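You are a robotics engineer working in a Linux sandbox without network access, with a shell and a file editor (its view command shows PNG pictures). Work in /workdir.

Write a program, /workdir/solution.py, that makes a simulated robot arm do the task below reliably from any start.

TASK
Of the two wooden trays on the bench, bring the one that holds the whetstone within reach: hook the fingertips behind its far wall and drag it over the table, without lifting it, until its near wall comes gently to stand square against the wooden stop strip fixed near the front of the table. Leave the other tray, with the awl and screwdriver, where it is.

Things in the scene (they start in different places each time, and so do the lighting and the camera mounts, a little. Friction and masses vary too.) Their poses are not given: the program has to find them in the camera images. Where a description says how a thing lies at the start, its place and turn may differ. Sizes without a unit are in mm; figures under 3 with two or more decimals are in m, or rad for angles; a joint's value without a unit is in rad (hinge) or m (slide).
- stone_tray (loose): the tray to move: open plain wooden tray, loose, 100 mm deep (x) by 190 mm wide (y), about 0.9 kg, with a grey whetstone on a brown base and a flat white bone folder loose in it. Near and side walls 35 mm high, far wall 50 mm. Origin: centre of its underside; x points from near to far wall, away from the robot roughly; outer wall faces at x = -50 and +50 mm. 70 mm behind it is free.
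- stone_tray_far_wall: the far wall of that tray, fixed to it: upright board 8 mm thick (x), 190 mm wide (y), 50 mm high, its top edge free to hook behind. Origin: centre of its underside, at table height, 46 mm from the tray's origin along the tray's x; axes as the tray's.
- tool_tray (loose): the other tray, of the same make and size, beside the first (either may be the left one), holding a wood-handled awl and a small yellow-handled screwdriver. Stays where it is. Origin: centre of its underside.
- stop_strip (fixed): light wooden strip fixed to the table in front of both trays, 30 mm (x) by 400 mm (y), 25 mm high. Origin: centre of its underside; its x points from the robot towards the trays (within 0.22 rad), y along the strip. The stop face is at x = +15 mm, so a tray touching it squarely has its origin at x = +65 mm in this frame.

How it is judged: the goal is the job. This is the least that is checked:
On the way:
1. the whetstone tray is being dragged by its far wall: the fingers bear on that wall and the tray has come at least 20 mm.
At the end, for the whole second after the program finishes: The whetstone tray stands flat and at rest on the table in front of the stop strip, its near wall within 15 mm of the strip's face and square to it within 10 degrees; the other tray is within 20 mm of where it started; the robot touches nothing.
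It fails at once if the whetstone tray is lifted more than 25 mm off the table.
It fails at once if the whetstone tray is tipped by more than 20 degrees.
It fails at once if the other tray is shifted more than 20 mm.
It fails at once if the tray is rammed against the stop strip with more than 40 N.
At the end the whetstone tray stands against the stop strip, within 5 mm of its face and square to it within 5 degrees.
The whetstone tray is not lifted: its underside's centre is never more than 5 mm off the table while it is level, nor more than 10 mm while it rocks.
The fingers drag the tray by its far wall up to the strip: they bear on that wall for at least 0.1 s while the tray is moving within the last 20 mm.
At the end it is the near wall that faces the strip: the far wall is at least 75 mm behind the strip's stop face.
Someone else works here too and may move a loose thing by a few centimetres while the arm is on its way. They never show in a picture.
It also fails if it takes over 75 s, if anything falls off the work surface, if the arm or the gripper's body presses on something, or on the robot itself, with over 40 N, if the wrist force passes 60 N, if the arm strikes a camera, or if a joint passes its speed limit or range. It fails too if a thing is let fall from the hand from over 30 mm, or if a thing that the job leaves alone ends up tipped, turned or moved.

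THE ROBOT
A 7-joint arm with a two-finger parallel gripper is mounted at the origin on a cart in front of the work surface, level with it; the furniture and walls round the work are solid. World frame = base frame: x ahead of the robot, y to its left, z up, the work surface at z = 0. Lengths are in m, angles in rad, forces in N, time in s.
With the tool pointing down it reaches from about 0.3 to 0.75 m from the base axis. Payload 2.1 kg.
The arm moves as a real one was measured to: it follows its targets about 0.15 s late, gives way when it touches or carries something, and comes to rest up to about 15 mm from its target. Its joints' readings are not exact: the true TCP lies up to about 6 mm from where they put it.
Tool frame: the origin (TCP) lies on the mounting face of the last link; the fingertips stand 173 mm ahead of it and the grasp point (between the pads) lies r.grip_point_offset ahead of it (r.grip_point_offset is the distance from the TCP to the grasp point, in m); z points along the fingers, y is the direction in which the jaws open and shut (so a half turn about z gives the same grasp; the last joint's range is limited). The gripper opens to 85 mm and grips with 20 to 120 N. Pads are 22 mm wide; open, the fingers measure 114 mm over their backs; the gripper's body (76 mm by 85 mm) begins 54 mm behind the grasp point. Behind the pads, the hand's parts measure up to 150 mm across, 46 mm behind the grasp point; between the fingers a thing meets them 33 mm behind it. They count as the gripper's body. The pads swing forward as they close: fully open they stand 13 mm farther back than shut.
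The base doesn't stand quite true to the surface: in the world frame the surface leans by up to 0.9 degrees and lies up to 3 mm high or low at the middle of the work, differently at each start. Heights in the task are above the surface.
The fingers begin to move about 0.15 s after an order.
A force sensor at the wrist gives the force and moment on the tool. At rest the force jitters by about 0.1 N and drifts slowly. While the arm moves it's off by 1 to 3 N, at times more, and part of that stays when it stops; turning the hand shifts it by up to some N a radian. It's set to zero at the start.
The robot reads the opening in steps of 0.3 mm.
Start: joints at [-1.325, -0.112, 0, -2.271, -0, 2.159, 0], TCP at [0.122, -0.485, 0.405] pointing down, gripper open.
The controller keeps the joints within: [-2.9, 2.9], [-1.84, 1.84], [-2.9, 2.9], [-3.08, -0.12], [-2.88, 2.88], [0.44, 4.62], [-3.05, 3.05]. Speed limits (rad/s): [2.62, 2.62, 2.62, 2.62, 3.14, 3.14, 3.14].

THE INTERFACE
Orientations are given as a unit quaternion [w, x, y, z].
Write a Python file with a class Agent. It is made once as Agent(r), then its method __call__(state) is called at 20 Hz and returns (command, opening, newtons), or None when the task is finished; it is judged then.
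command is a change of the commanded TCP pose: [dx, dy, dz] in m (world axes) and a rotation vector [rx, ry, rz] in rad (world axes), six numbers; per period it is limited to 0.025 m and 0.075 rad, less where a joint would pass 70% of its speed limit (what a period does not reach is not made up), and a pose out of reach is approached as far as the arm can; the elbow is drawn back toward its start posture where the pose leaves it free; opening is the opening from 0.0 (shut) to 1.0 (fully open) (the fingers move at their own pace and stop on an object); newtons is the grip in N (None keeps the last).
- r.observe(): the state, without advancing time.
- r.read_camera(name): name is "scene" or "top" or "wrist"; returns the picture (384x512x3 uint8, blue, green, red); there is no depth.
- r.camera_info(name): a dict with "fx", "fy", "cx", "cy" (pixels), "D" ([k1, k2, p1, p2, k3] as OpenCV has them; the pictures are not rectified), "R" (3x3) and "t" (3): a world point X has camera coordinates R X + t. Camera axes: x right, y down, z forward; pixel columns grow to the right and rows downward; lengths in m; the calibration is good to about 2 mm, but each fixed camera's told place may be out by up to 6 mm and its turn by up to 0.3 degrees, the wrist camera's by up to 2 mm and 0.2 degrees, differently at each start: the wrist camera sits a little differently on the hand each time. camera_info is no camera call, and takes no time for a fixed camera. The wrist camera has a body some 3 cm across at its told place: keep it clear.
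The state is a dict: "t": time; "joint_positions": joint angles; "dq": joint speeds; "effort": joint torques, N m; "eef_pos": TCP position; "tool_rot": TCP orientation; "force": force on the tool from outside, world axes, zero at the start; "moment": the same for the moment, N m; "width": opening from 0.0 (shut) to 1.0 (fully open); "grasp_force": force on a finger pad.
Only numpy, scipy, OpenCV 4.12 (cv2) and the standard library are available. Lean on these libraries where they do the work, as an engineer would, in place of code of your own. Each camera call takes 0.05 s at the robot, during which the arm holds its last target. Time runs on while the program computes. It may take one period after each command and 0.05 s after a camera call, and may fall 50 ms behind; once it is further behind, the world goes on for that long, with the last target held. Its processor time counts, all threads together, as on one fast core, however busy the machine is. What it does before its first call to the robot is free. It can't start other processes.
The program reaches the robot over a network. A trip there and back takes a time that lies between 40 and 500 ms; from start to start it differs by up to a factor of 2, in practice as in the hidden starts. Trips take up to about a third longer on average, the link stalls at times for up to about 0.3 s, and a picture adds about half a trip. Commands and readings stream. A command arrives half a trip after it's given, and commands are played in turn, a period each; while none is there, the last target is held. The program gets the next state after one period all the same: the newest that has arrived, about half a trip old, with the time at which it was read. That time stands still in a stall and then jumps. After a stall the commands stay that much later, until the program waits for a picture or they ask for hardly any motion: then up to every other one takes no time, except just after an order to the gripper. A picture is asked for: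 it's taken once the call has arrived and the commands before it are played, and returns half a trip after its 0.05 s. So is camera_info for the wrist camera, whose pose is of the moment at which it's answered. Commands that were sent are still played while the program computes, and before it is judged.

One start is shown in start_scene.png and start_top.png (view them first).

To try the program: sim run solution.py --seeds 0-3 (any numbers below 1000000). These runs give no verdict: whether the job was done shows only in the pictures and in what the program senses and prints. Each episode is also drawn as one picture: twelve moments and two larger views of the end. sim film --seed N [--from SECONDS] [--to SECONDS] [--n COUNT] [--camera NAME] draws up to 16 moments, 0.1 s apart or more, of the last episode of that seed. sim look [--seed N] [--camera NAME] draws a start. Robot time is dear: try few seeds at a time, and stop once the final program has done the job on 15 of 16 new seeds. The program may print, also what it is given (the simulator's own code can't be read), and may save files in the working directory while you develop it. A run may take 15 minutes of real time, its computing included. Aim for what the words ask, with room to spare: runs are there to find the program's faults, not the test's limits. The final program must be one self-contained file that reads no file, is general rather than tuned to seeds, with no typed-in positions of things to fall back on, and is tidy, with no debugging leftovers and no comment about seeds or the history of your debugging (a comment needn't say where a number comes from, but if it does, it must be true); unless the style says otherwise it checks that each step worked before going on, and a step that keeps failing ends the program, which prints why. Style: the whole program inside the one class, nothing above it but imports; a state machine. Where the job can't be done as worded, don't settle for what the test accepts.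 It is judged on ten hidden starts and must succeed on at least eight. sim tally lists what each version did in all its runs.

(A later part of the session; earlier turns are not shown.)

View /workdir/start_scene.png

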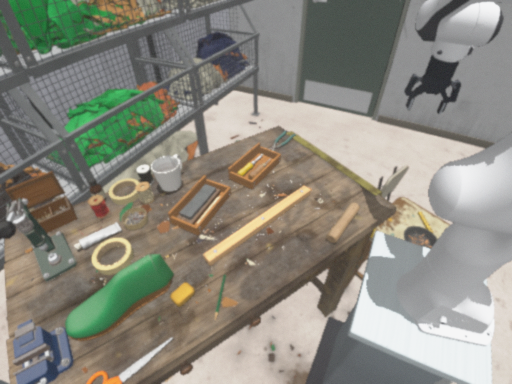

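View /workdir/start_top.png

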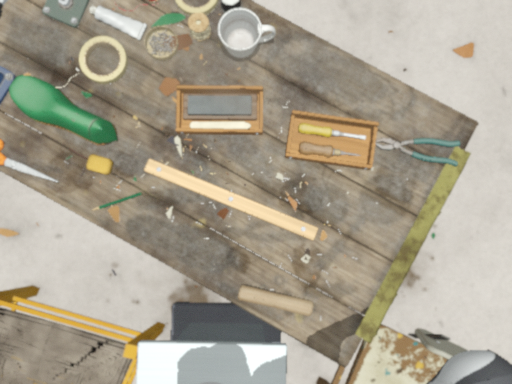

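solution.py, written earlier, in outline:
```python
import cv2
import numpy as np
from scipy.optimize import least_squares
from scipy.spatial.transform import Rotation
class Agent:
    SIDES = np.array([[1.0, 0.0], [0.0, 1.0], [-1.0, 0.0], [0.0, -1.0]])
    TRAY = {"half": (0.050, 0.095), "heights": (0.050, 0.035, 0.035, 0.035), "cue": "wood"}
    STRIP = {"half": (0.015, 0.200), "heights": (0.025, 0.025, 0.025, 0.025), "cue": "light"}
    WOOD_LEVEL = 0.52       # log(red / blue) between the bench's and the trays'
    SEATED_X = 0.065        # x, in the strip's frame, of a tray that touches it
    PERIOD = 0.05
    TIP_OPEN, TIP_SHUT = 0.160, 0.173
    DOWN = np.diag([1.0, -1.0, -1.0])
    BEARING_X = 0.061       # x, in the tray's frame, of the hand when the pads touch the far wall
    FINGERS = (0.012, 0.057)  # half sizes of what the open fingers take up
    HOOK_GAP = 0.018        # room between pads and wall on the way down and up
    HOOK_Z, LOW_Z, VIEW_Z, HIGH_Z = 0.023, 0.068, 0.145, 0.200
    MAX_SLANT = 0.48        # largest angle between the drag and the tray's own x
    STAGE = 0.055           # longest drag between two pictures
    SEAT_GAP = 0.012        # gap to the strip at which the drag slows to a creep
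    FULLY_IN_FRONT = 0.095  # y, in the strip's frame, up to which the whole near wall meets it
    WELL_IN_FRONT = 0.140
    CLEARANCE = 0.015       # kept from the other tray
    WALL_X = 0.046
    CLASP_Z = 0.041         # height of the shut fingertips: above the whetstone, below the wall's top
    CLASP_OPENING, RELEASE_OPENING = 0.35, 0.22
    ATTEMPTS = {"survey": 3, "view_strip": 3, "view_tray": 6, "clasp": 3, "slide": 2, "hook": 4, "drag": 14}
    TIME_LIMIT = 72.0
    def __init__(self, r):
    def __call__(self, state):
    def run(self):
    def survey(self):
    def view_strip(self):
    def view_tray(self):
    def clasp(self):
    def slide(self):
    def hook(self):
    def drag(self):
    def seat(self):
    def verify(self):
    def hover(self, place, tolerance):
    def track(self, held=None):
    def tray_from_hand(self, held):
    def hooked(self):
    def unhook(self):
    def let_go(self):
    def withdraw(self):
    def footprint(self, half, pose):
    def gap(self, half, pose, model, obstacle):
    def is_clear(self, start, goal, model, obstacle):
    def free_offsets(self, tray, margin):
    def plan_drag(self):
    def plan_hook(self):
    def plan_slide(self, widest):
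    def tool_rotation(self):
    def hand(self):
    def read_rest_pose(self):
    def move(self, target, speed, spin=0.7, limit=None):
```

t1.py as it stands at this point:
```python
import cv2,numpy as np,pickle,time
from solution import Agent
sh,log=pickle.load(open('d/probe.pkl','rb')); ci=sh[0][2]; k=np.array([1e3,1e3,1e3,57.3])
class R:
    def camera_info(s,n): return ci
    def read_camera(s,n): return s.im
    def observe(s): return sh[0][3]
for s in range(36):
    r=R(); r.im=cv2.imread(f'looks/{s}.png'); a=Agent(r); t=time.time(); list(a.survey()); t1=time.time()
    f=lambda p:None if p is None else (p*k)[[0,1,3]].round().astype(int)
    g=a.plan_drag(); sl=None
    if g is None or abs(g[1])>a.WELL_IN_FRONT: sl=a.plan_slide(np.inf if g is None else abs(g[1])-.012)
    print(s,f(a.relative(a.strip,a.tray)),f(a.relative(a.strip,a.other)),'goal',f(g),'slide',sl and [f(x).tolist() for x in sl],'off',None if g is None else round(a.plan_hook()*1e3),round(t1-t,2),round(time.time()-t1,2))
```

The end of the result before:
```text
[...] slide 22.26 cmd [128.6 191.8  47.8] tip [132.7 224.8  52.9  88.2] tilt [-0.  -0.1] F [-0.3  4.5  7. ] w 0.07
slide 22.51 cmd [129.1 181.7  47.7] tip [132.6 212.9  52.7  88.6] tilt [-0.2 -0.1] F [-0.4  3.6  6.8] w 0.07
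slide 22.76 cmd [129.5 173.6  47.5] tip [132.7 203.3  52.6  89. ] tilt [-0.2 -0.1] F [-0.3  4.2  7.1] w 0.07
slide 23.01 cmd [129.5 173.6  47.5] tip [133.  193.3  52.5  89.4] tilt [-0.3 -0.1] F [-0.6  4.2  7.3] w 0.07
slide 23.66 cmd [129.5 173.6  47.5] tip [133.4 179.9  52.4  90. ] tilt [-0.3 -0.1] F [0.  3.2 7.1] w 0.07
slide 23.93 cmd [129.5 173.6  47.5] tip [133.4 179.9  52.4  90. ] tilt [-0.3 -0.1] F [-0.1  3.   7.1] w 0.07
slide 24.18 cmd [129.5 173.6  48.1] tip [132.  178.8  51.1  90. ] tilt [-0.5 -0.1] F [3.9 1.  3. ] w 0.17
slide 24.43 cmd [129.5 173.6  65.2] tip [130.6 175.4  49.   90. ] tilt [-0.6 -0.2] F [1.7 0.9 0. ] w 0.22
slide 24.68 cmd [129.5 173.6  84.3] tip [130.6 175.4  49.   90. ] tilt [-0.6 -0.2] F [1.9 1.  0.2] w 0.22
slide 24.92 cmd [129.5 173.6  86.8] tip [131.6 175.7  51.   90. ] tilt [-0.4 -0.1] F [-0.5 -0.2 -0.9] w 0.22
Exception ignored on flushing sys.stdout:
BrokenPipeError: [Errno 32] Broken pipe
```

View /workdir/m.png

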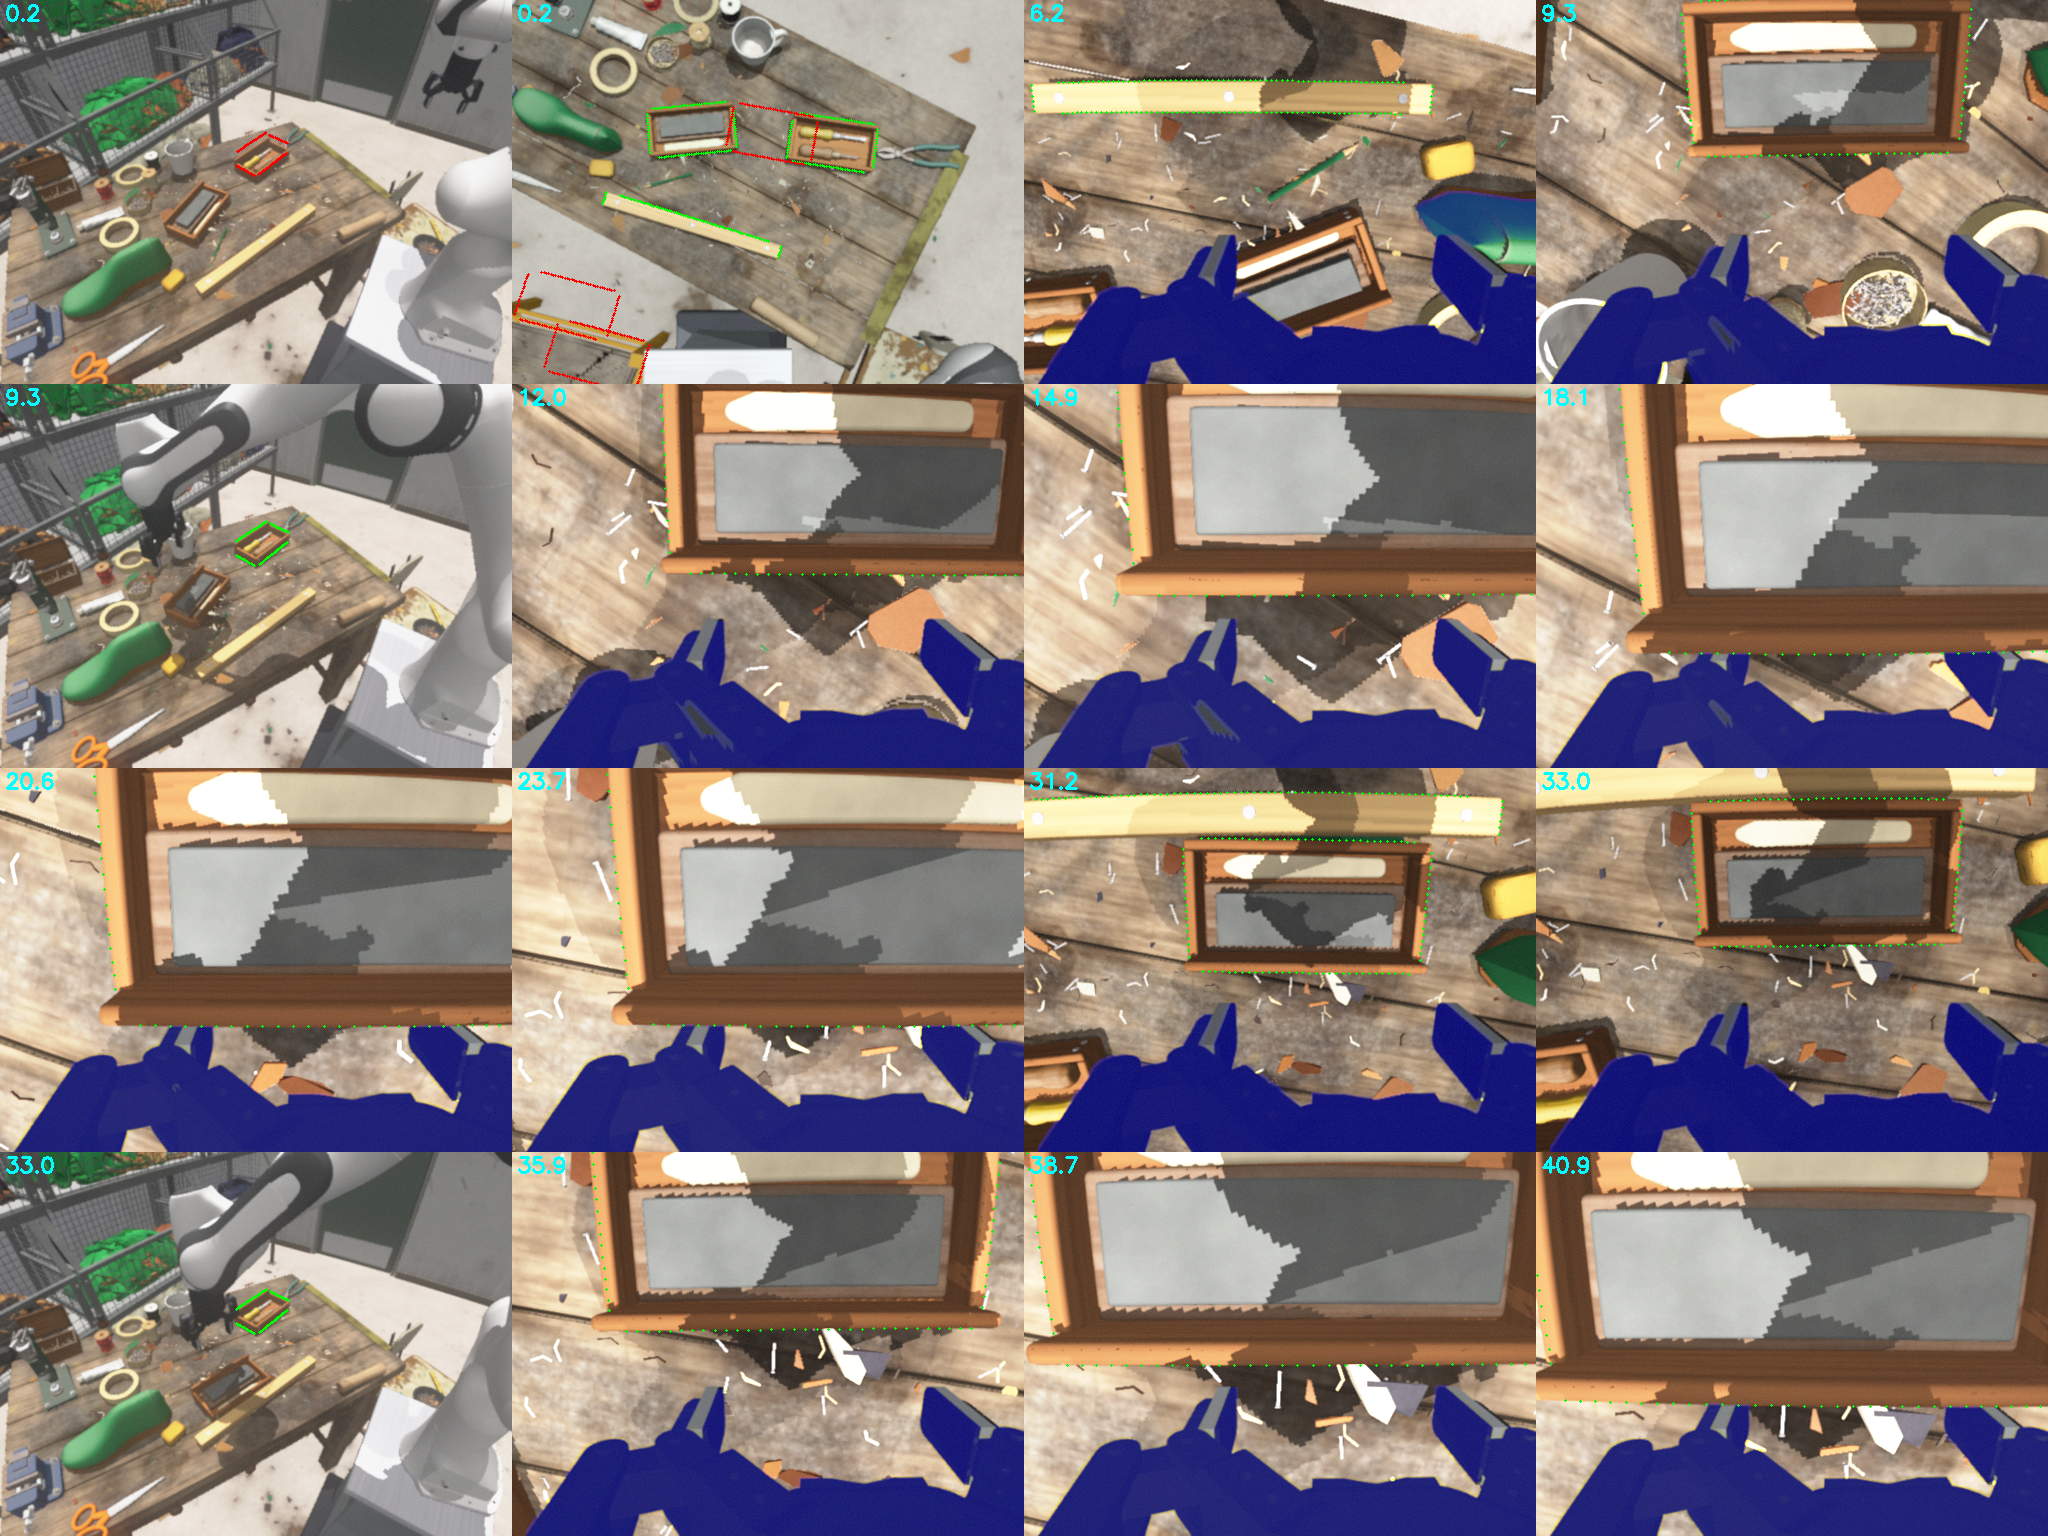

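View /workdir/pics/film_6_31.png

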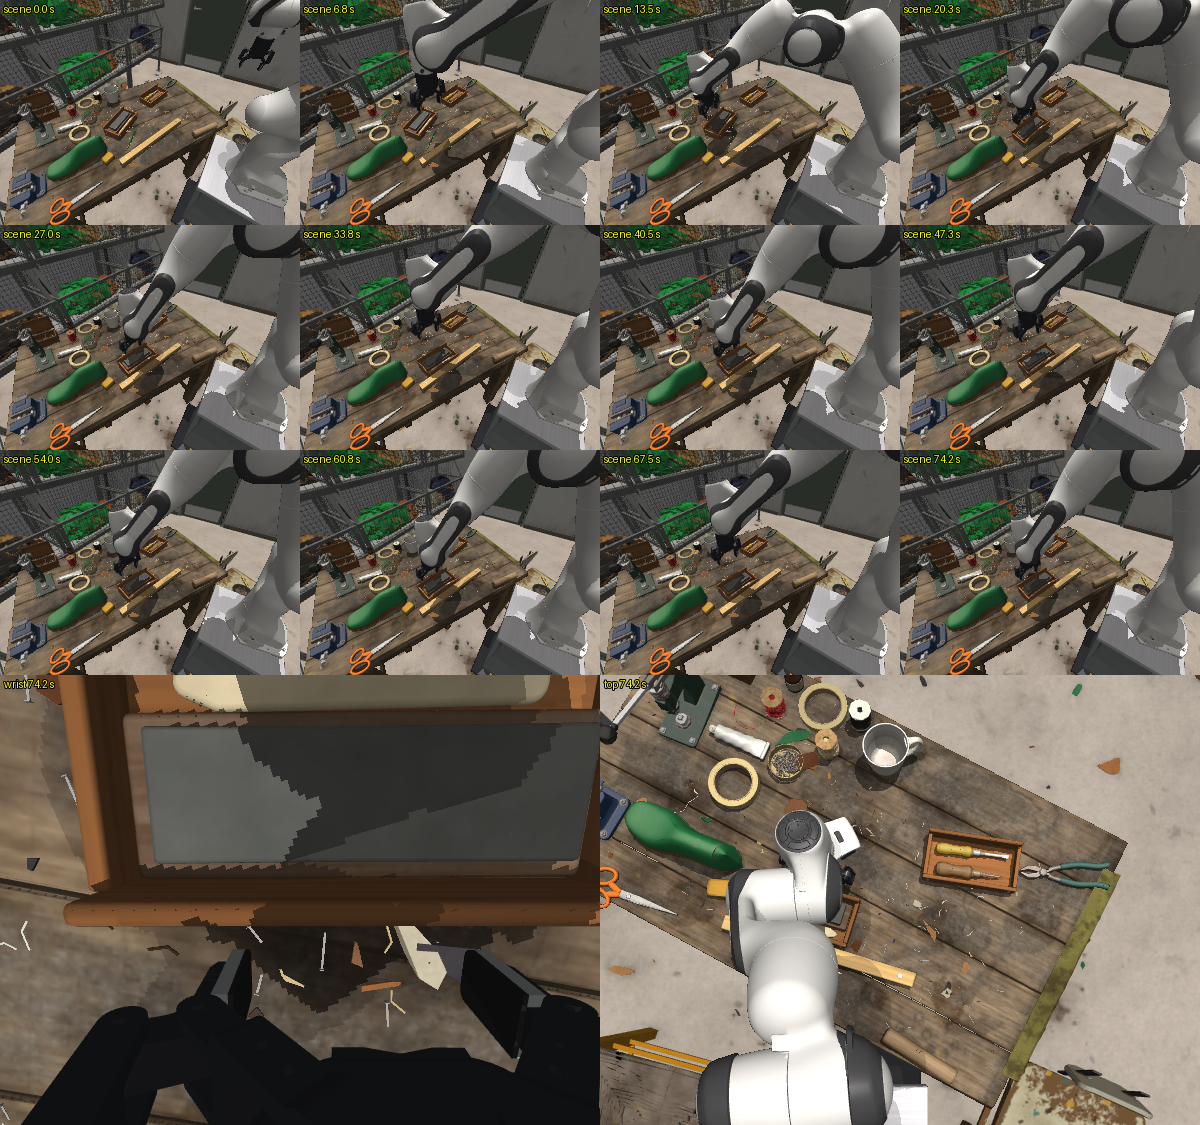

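```bash
cd /workdir; python3 -c "
import cv2,pickle,numpy as np
log,v=pickle.load(open('d/run_17992209357.pkl','rb'))
a=cv2.resize(v[10]['image'][10:110,140:440],None,fx=5,fy=5,interpolation=cv2.INTER_CUBIC)
a=(255*(a/255.)**.6).astype(np.uint8)
b=cv2.resize(v[2]['image'][110:230,200:500],None,fx=5,fy=5,interpolation=cv2.INTER_CUBIC)
cv2.imwrite('z.png',np.vstack([a,b]))
"
cat > t3.py <<'E'
import cv2,numpy as np,pickle,time
from solution import Agent
sh,log=pickle.load(open('d/probe.pkl','rb')); ci=sh[0][2]
class R:
    def camera_info(s,n): return ci
    def read_camera(s,n): return s.im
    def observe(s): return sh[0][3]
ims=[]
for s in range(36):
    r=R(); r.im=cv2.imread(f'looks/{s}.png'); a=Agent(r); list(a.survey()); v=a.fixed_view('top')
    g=a.plan_drag(); route=[g]
    if abs(g[1])>a.WELL_IN_FRONT: route=a.plan_slide(abs(g[1])-.012) or route
    route=[a.relative(a.strip,a.tray)]+route+[np.array([.065,route[-1][1],0,0])]
    im=r.im.copy()
    for p,q in zip(route,route[1:]):
        pts=np.vstack([a.footprint(a.TRAY['half'],a.compose(a.strip,x)) for x in (p,q)])/1000.
        u=a.project(v,np.c_[pts,np.zeros(8)]); cv2.polylines(im,[cv2.convexHull(np.int32(u))],True,(255,0,255),1)
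    im=im[50:270,70:440]; cv2.putText(im,str(s),(5,20),0,.7,(255,255,0),2); ims.append(im)
cv2.imwrite('m.png',np.vstack([np.hstack(ims[i:i+6]) for i in range(0,36,6)]))
E
python3 t3.py
```

View /workdir/z.png

View /workdir/m.png

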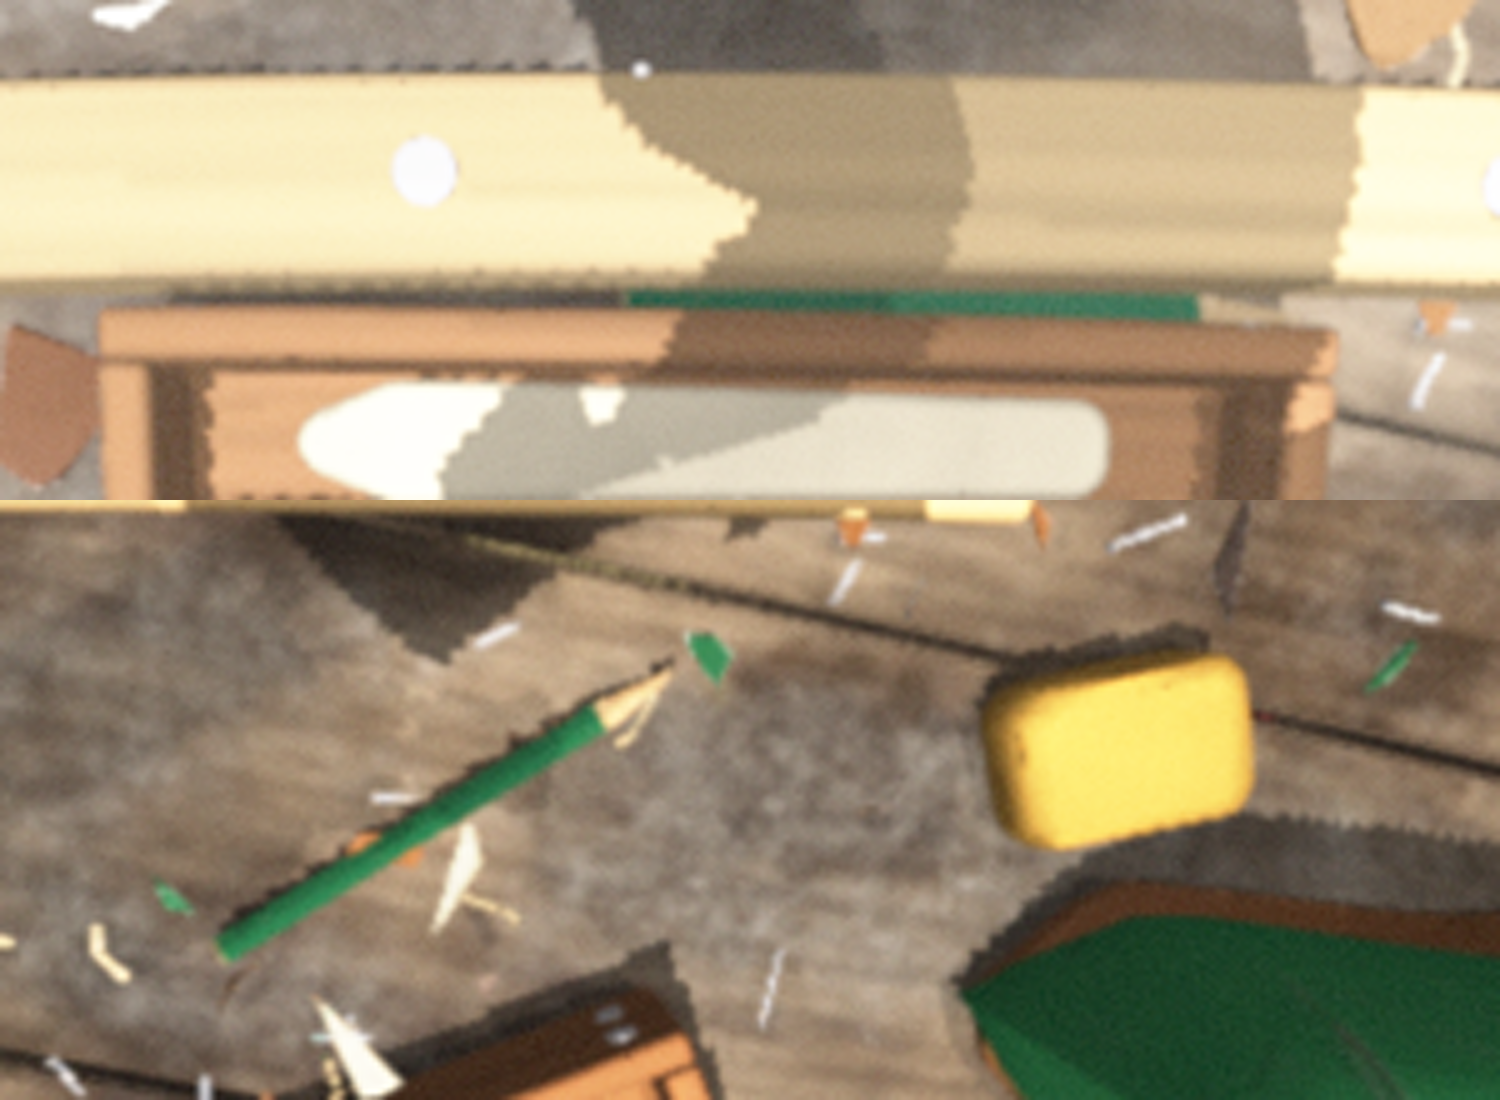

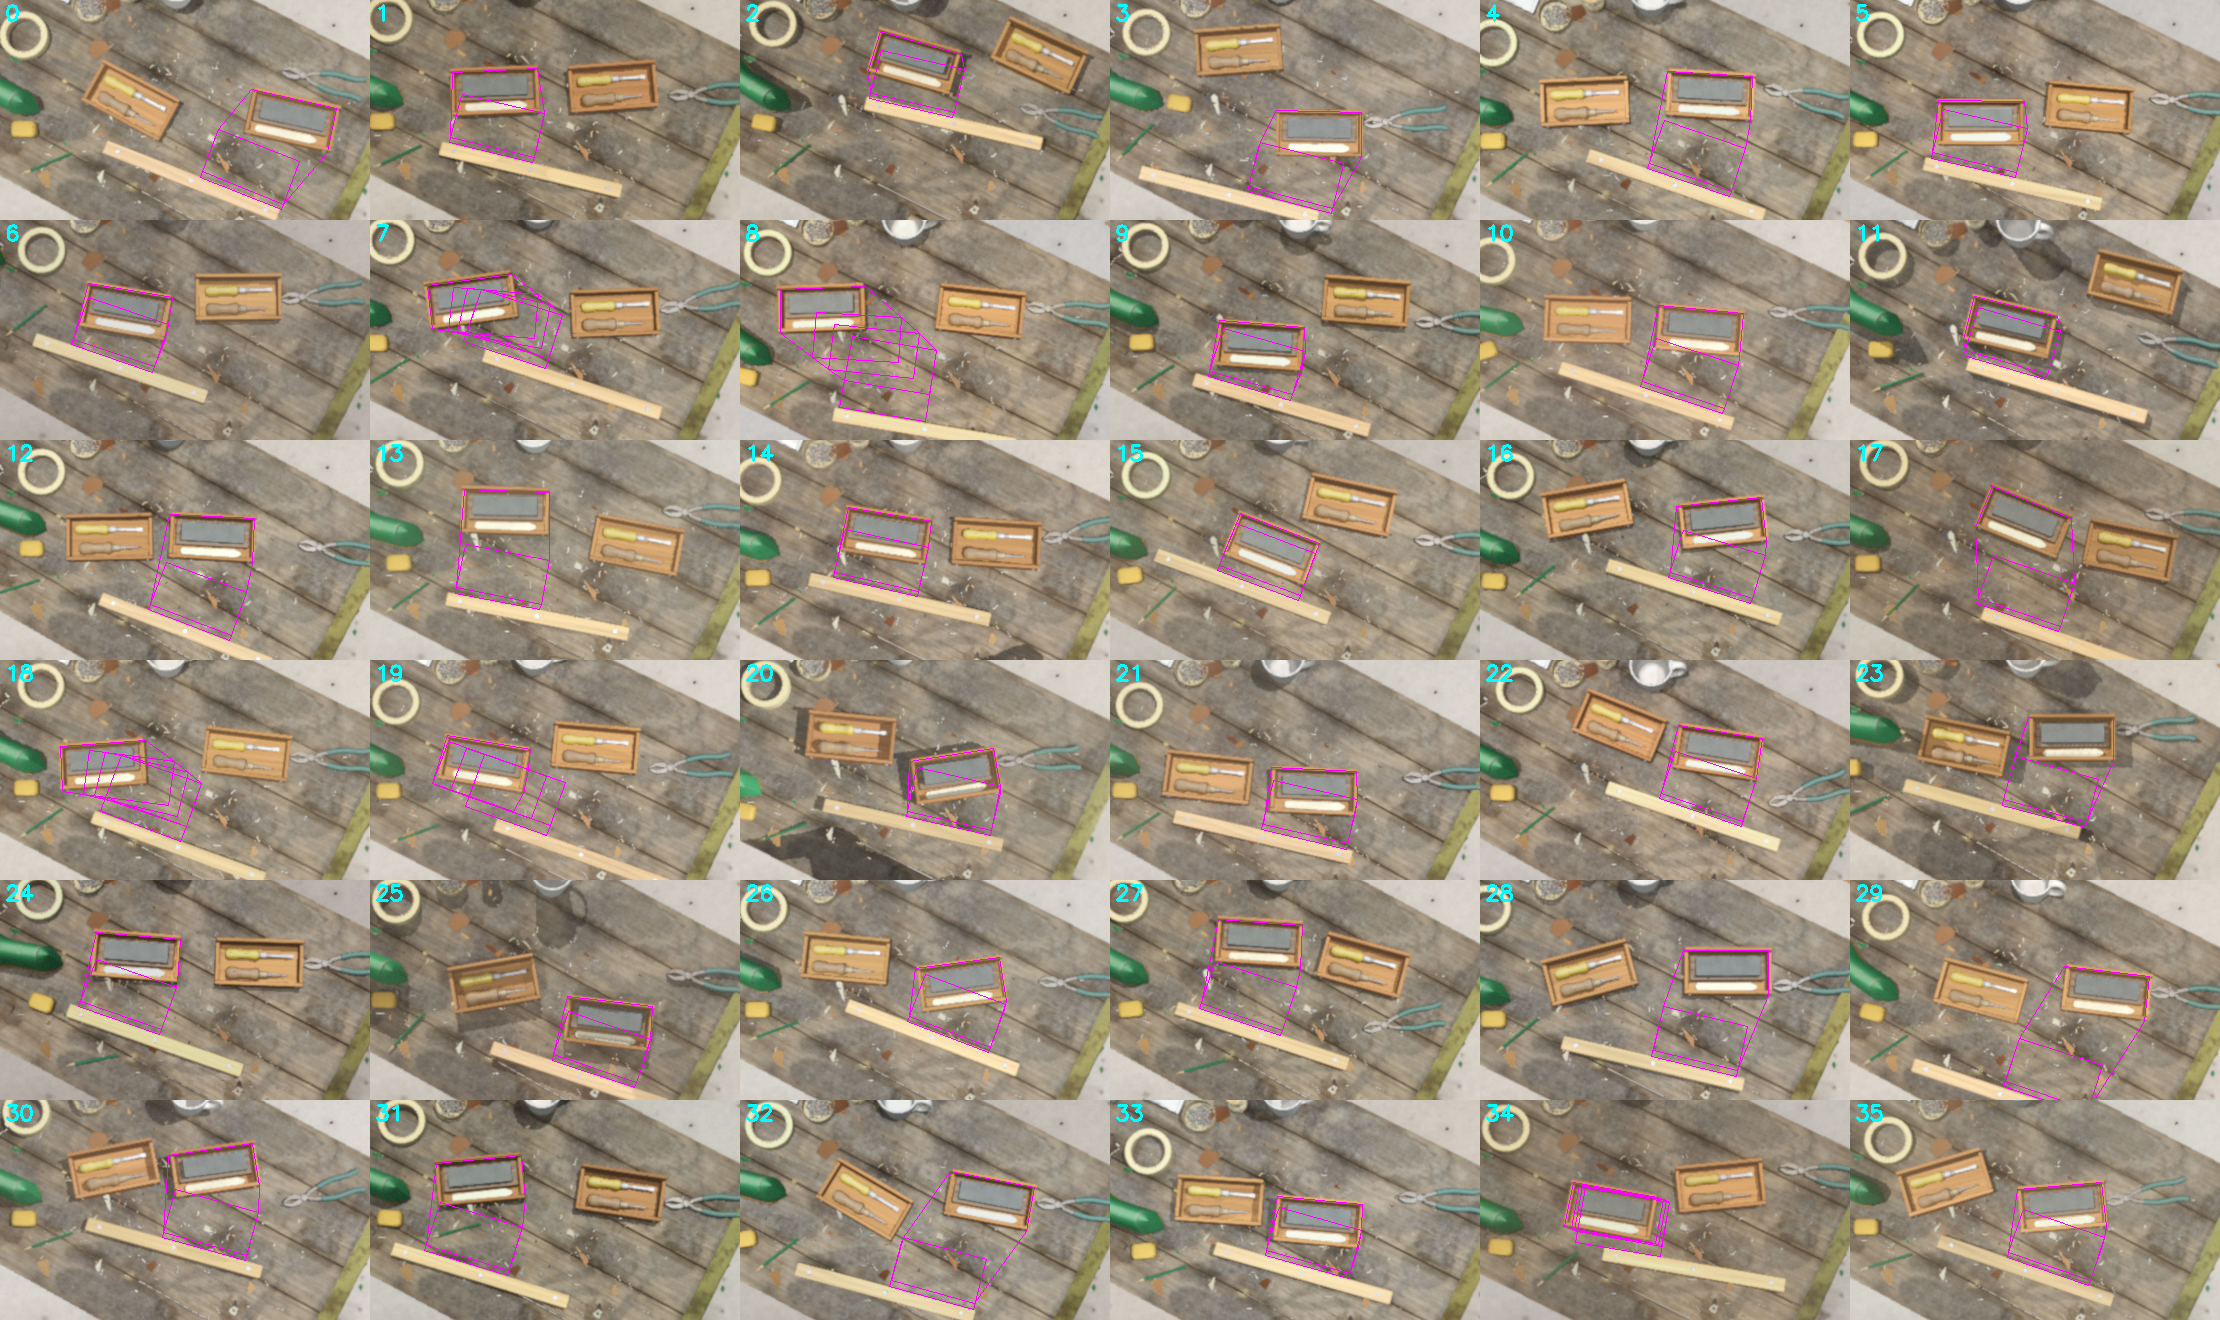

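```bash
cd /workdir; cat > t4.py <<'E'
import cv2,numpy as np,pickle
ims=[]
for s in (31,20,27,6,25,3,10,23,2,24,33,11):
    im=cv2.imread(f'looks/{s}.png'); log=np.log(cv2.GaussianBlur(im.astype(np.float32),(0,0),.7)+8)
    wood=log[...,2]-log[...,0]; green=log[...,1]-log[...,2]; light=log[...,2]
    paint=(green>0.04)|((wood>0.6)&(green>-0.2))
    metal=(wood<np.median(wood)-0.06)&(light-cv2.medianBlur(im[...,2],21).astype(np.float32).__add__(8).__array__().__class__.__call__ if 0 else (wood<np.median(wood)-0.06)&(light>np.log(cv2.medianBlur(im[...,2],21)+8.)+.12))
    n,l,st,_=cv2.connectedComponentsWithStats(cv2.morphologyEx(np.uint8(paint|metal),cv2.MORPH_CLOSE,np.ones((3,3))))
    cnt=np.bincount(l[paint],minlength=n); keep=(cnt>=40); keep[0]=0
    o=im.copy(); o[metal]=(255,255,0); o[paint]=(0,255,0); o[keep[l]]=(255,0,255)
    ims.append(cv2.resize(o[50:290,60:460],None,fx=1.6,fy=1.6,interpolation=cv2.INTER_NEAREST))
cv2.imwrite('m.png',np.vstack([np.hstack(ims[i:i+3]) for i in range(0,12,3)]))
log,v=pickle.load(open('d/run_17992209357.pkl','rb'))
from solution import Agent
a=Agent(None); out=[]
for w in (v[0],v[4]):
    V=a.make_view(w['image'],w['info'],w['R'],w['t']); cue,g,p=w['fits'][0]; print(g,p)
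    for base in (w['image'],cv2.applyColorMap(np.uint8(np.clip(V['wood']*250,0,255)),cv2.COLORMAP_TURBO)):
        im=cv2.resize(base,None,fx=6,fy=6,interpolation=cv2.INTER_NEAREST); q=g if p is None else p
        for u in a.project(V,a.to_world(q,a.outline(V,a.TRAY,q)[0])): cv2.circle(im,np.int32(u*6+2.5),2,(255,255,255),-1)
        out.append(im[720:1150,1350:1850])
cv2.imwrite('z.png',np.hstack(out))
E
python3 t4.py
```

View /workdir/m.png

View /workdir/z.png

```text
[ 6.20495979e-01 -2.82804111e-01  1.03794058e-07 -1.47389058e-01] None
[ 6.03045679e-01 -2.58978308e-01  1.03794058e-07 -1.07389058e-01] [ 6.02870266e-01 -2.55904485e-01  7.53345137e-08 -1.46529108e-01]
```

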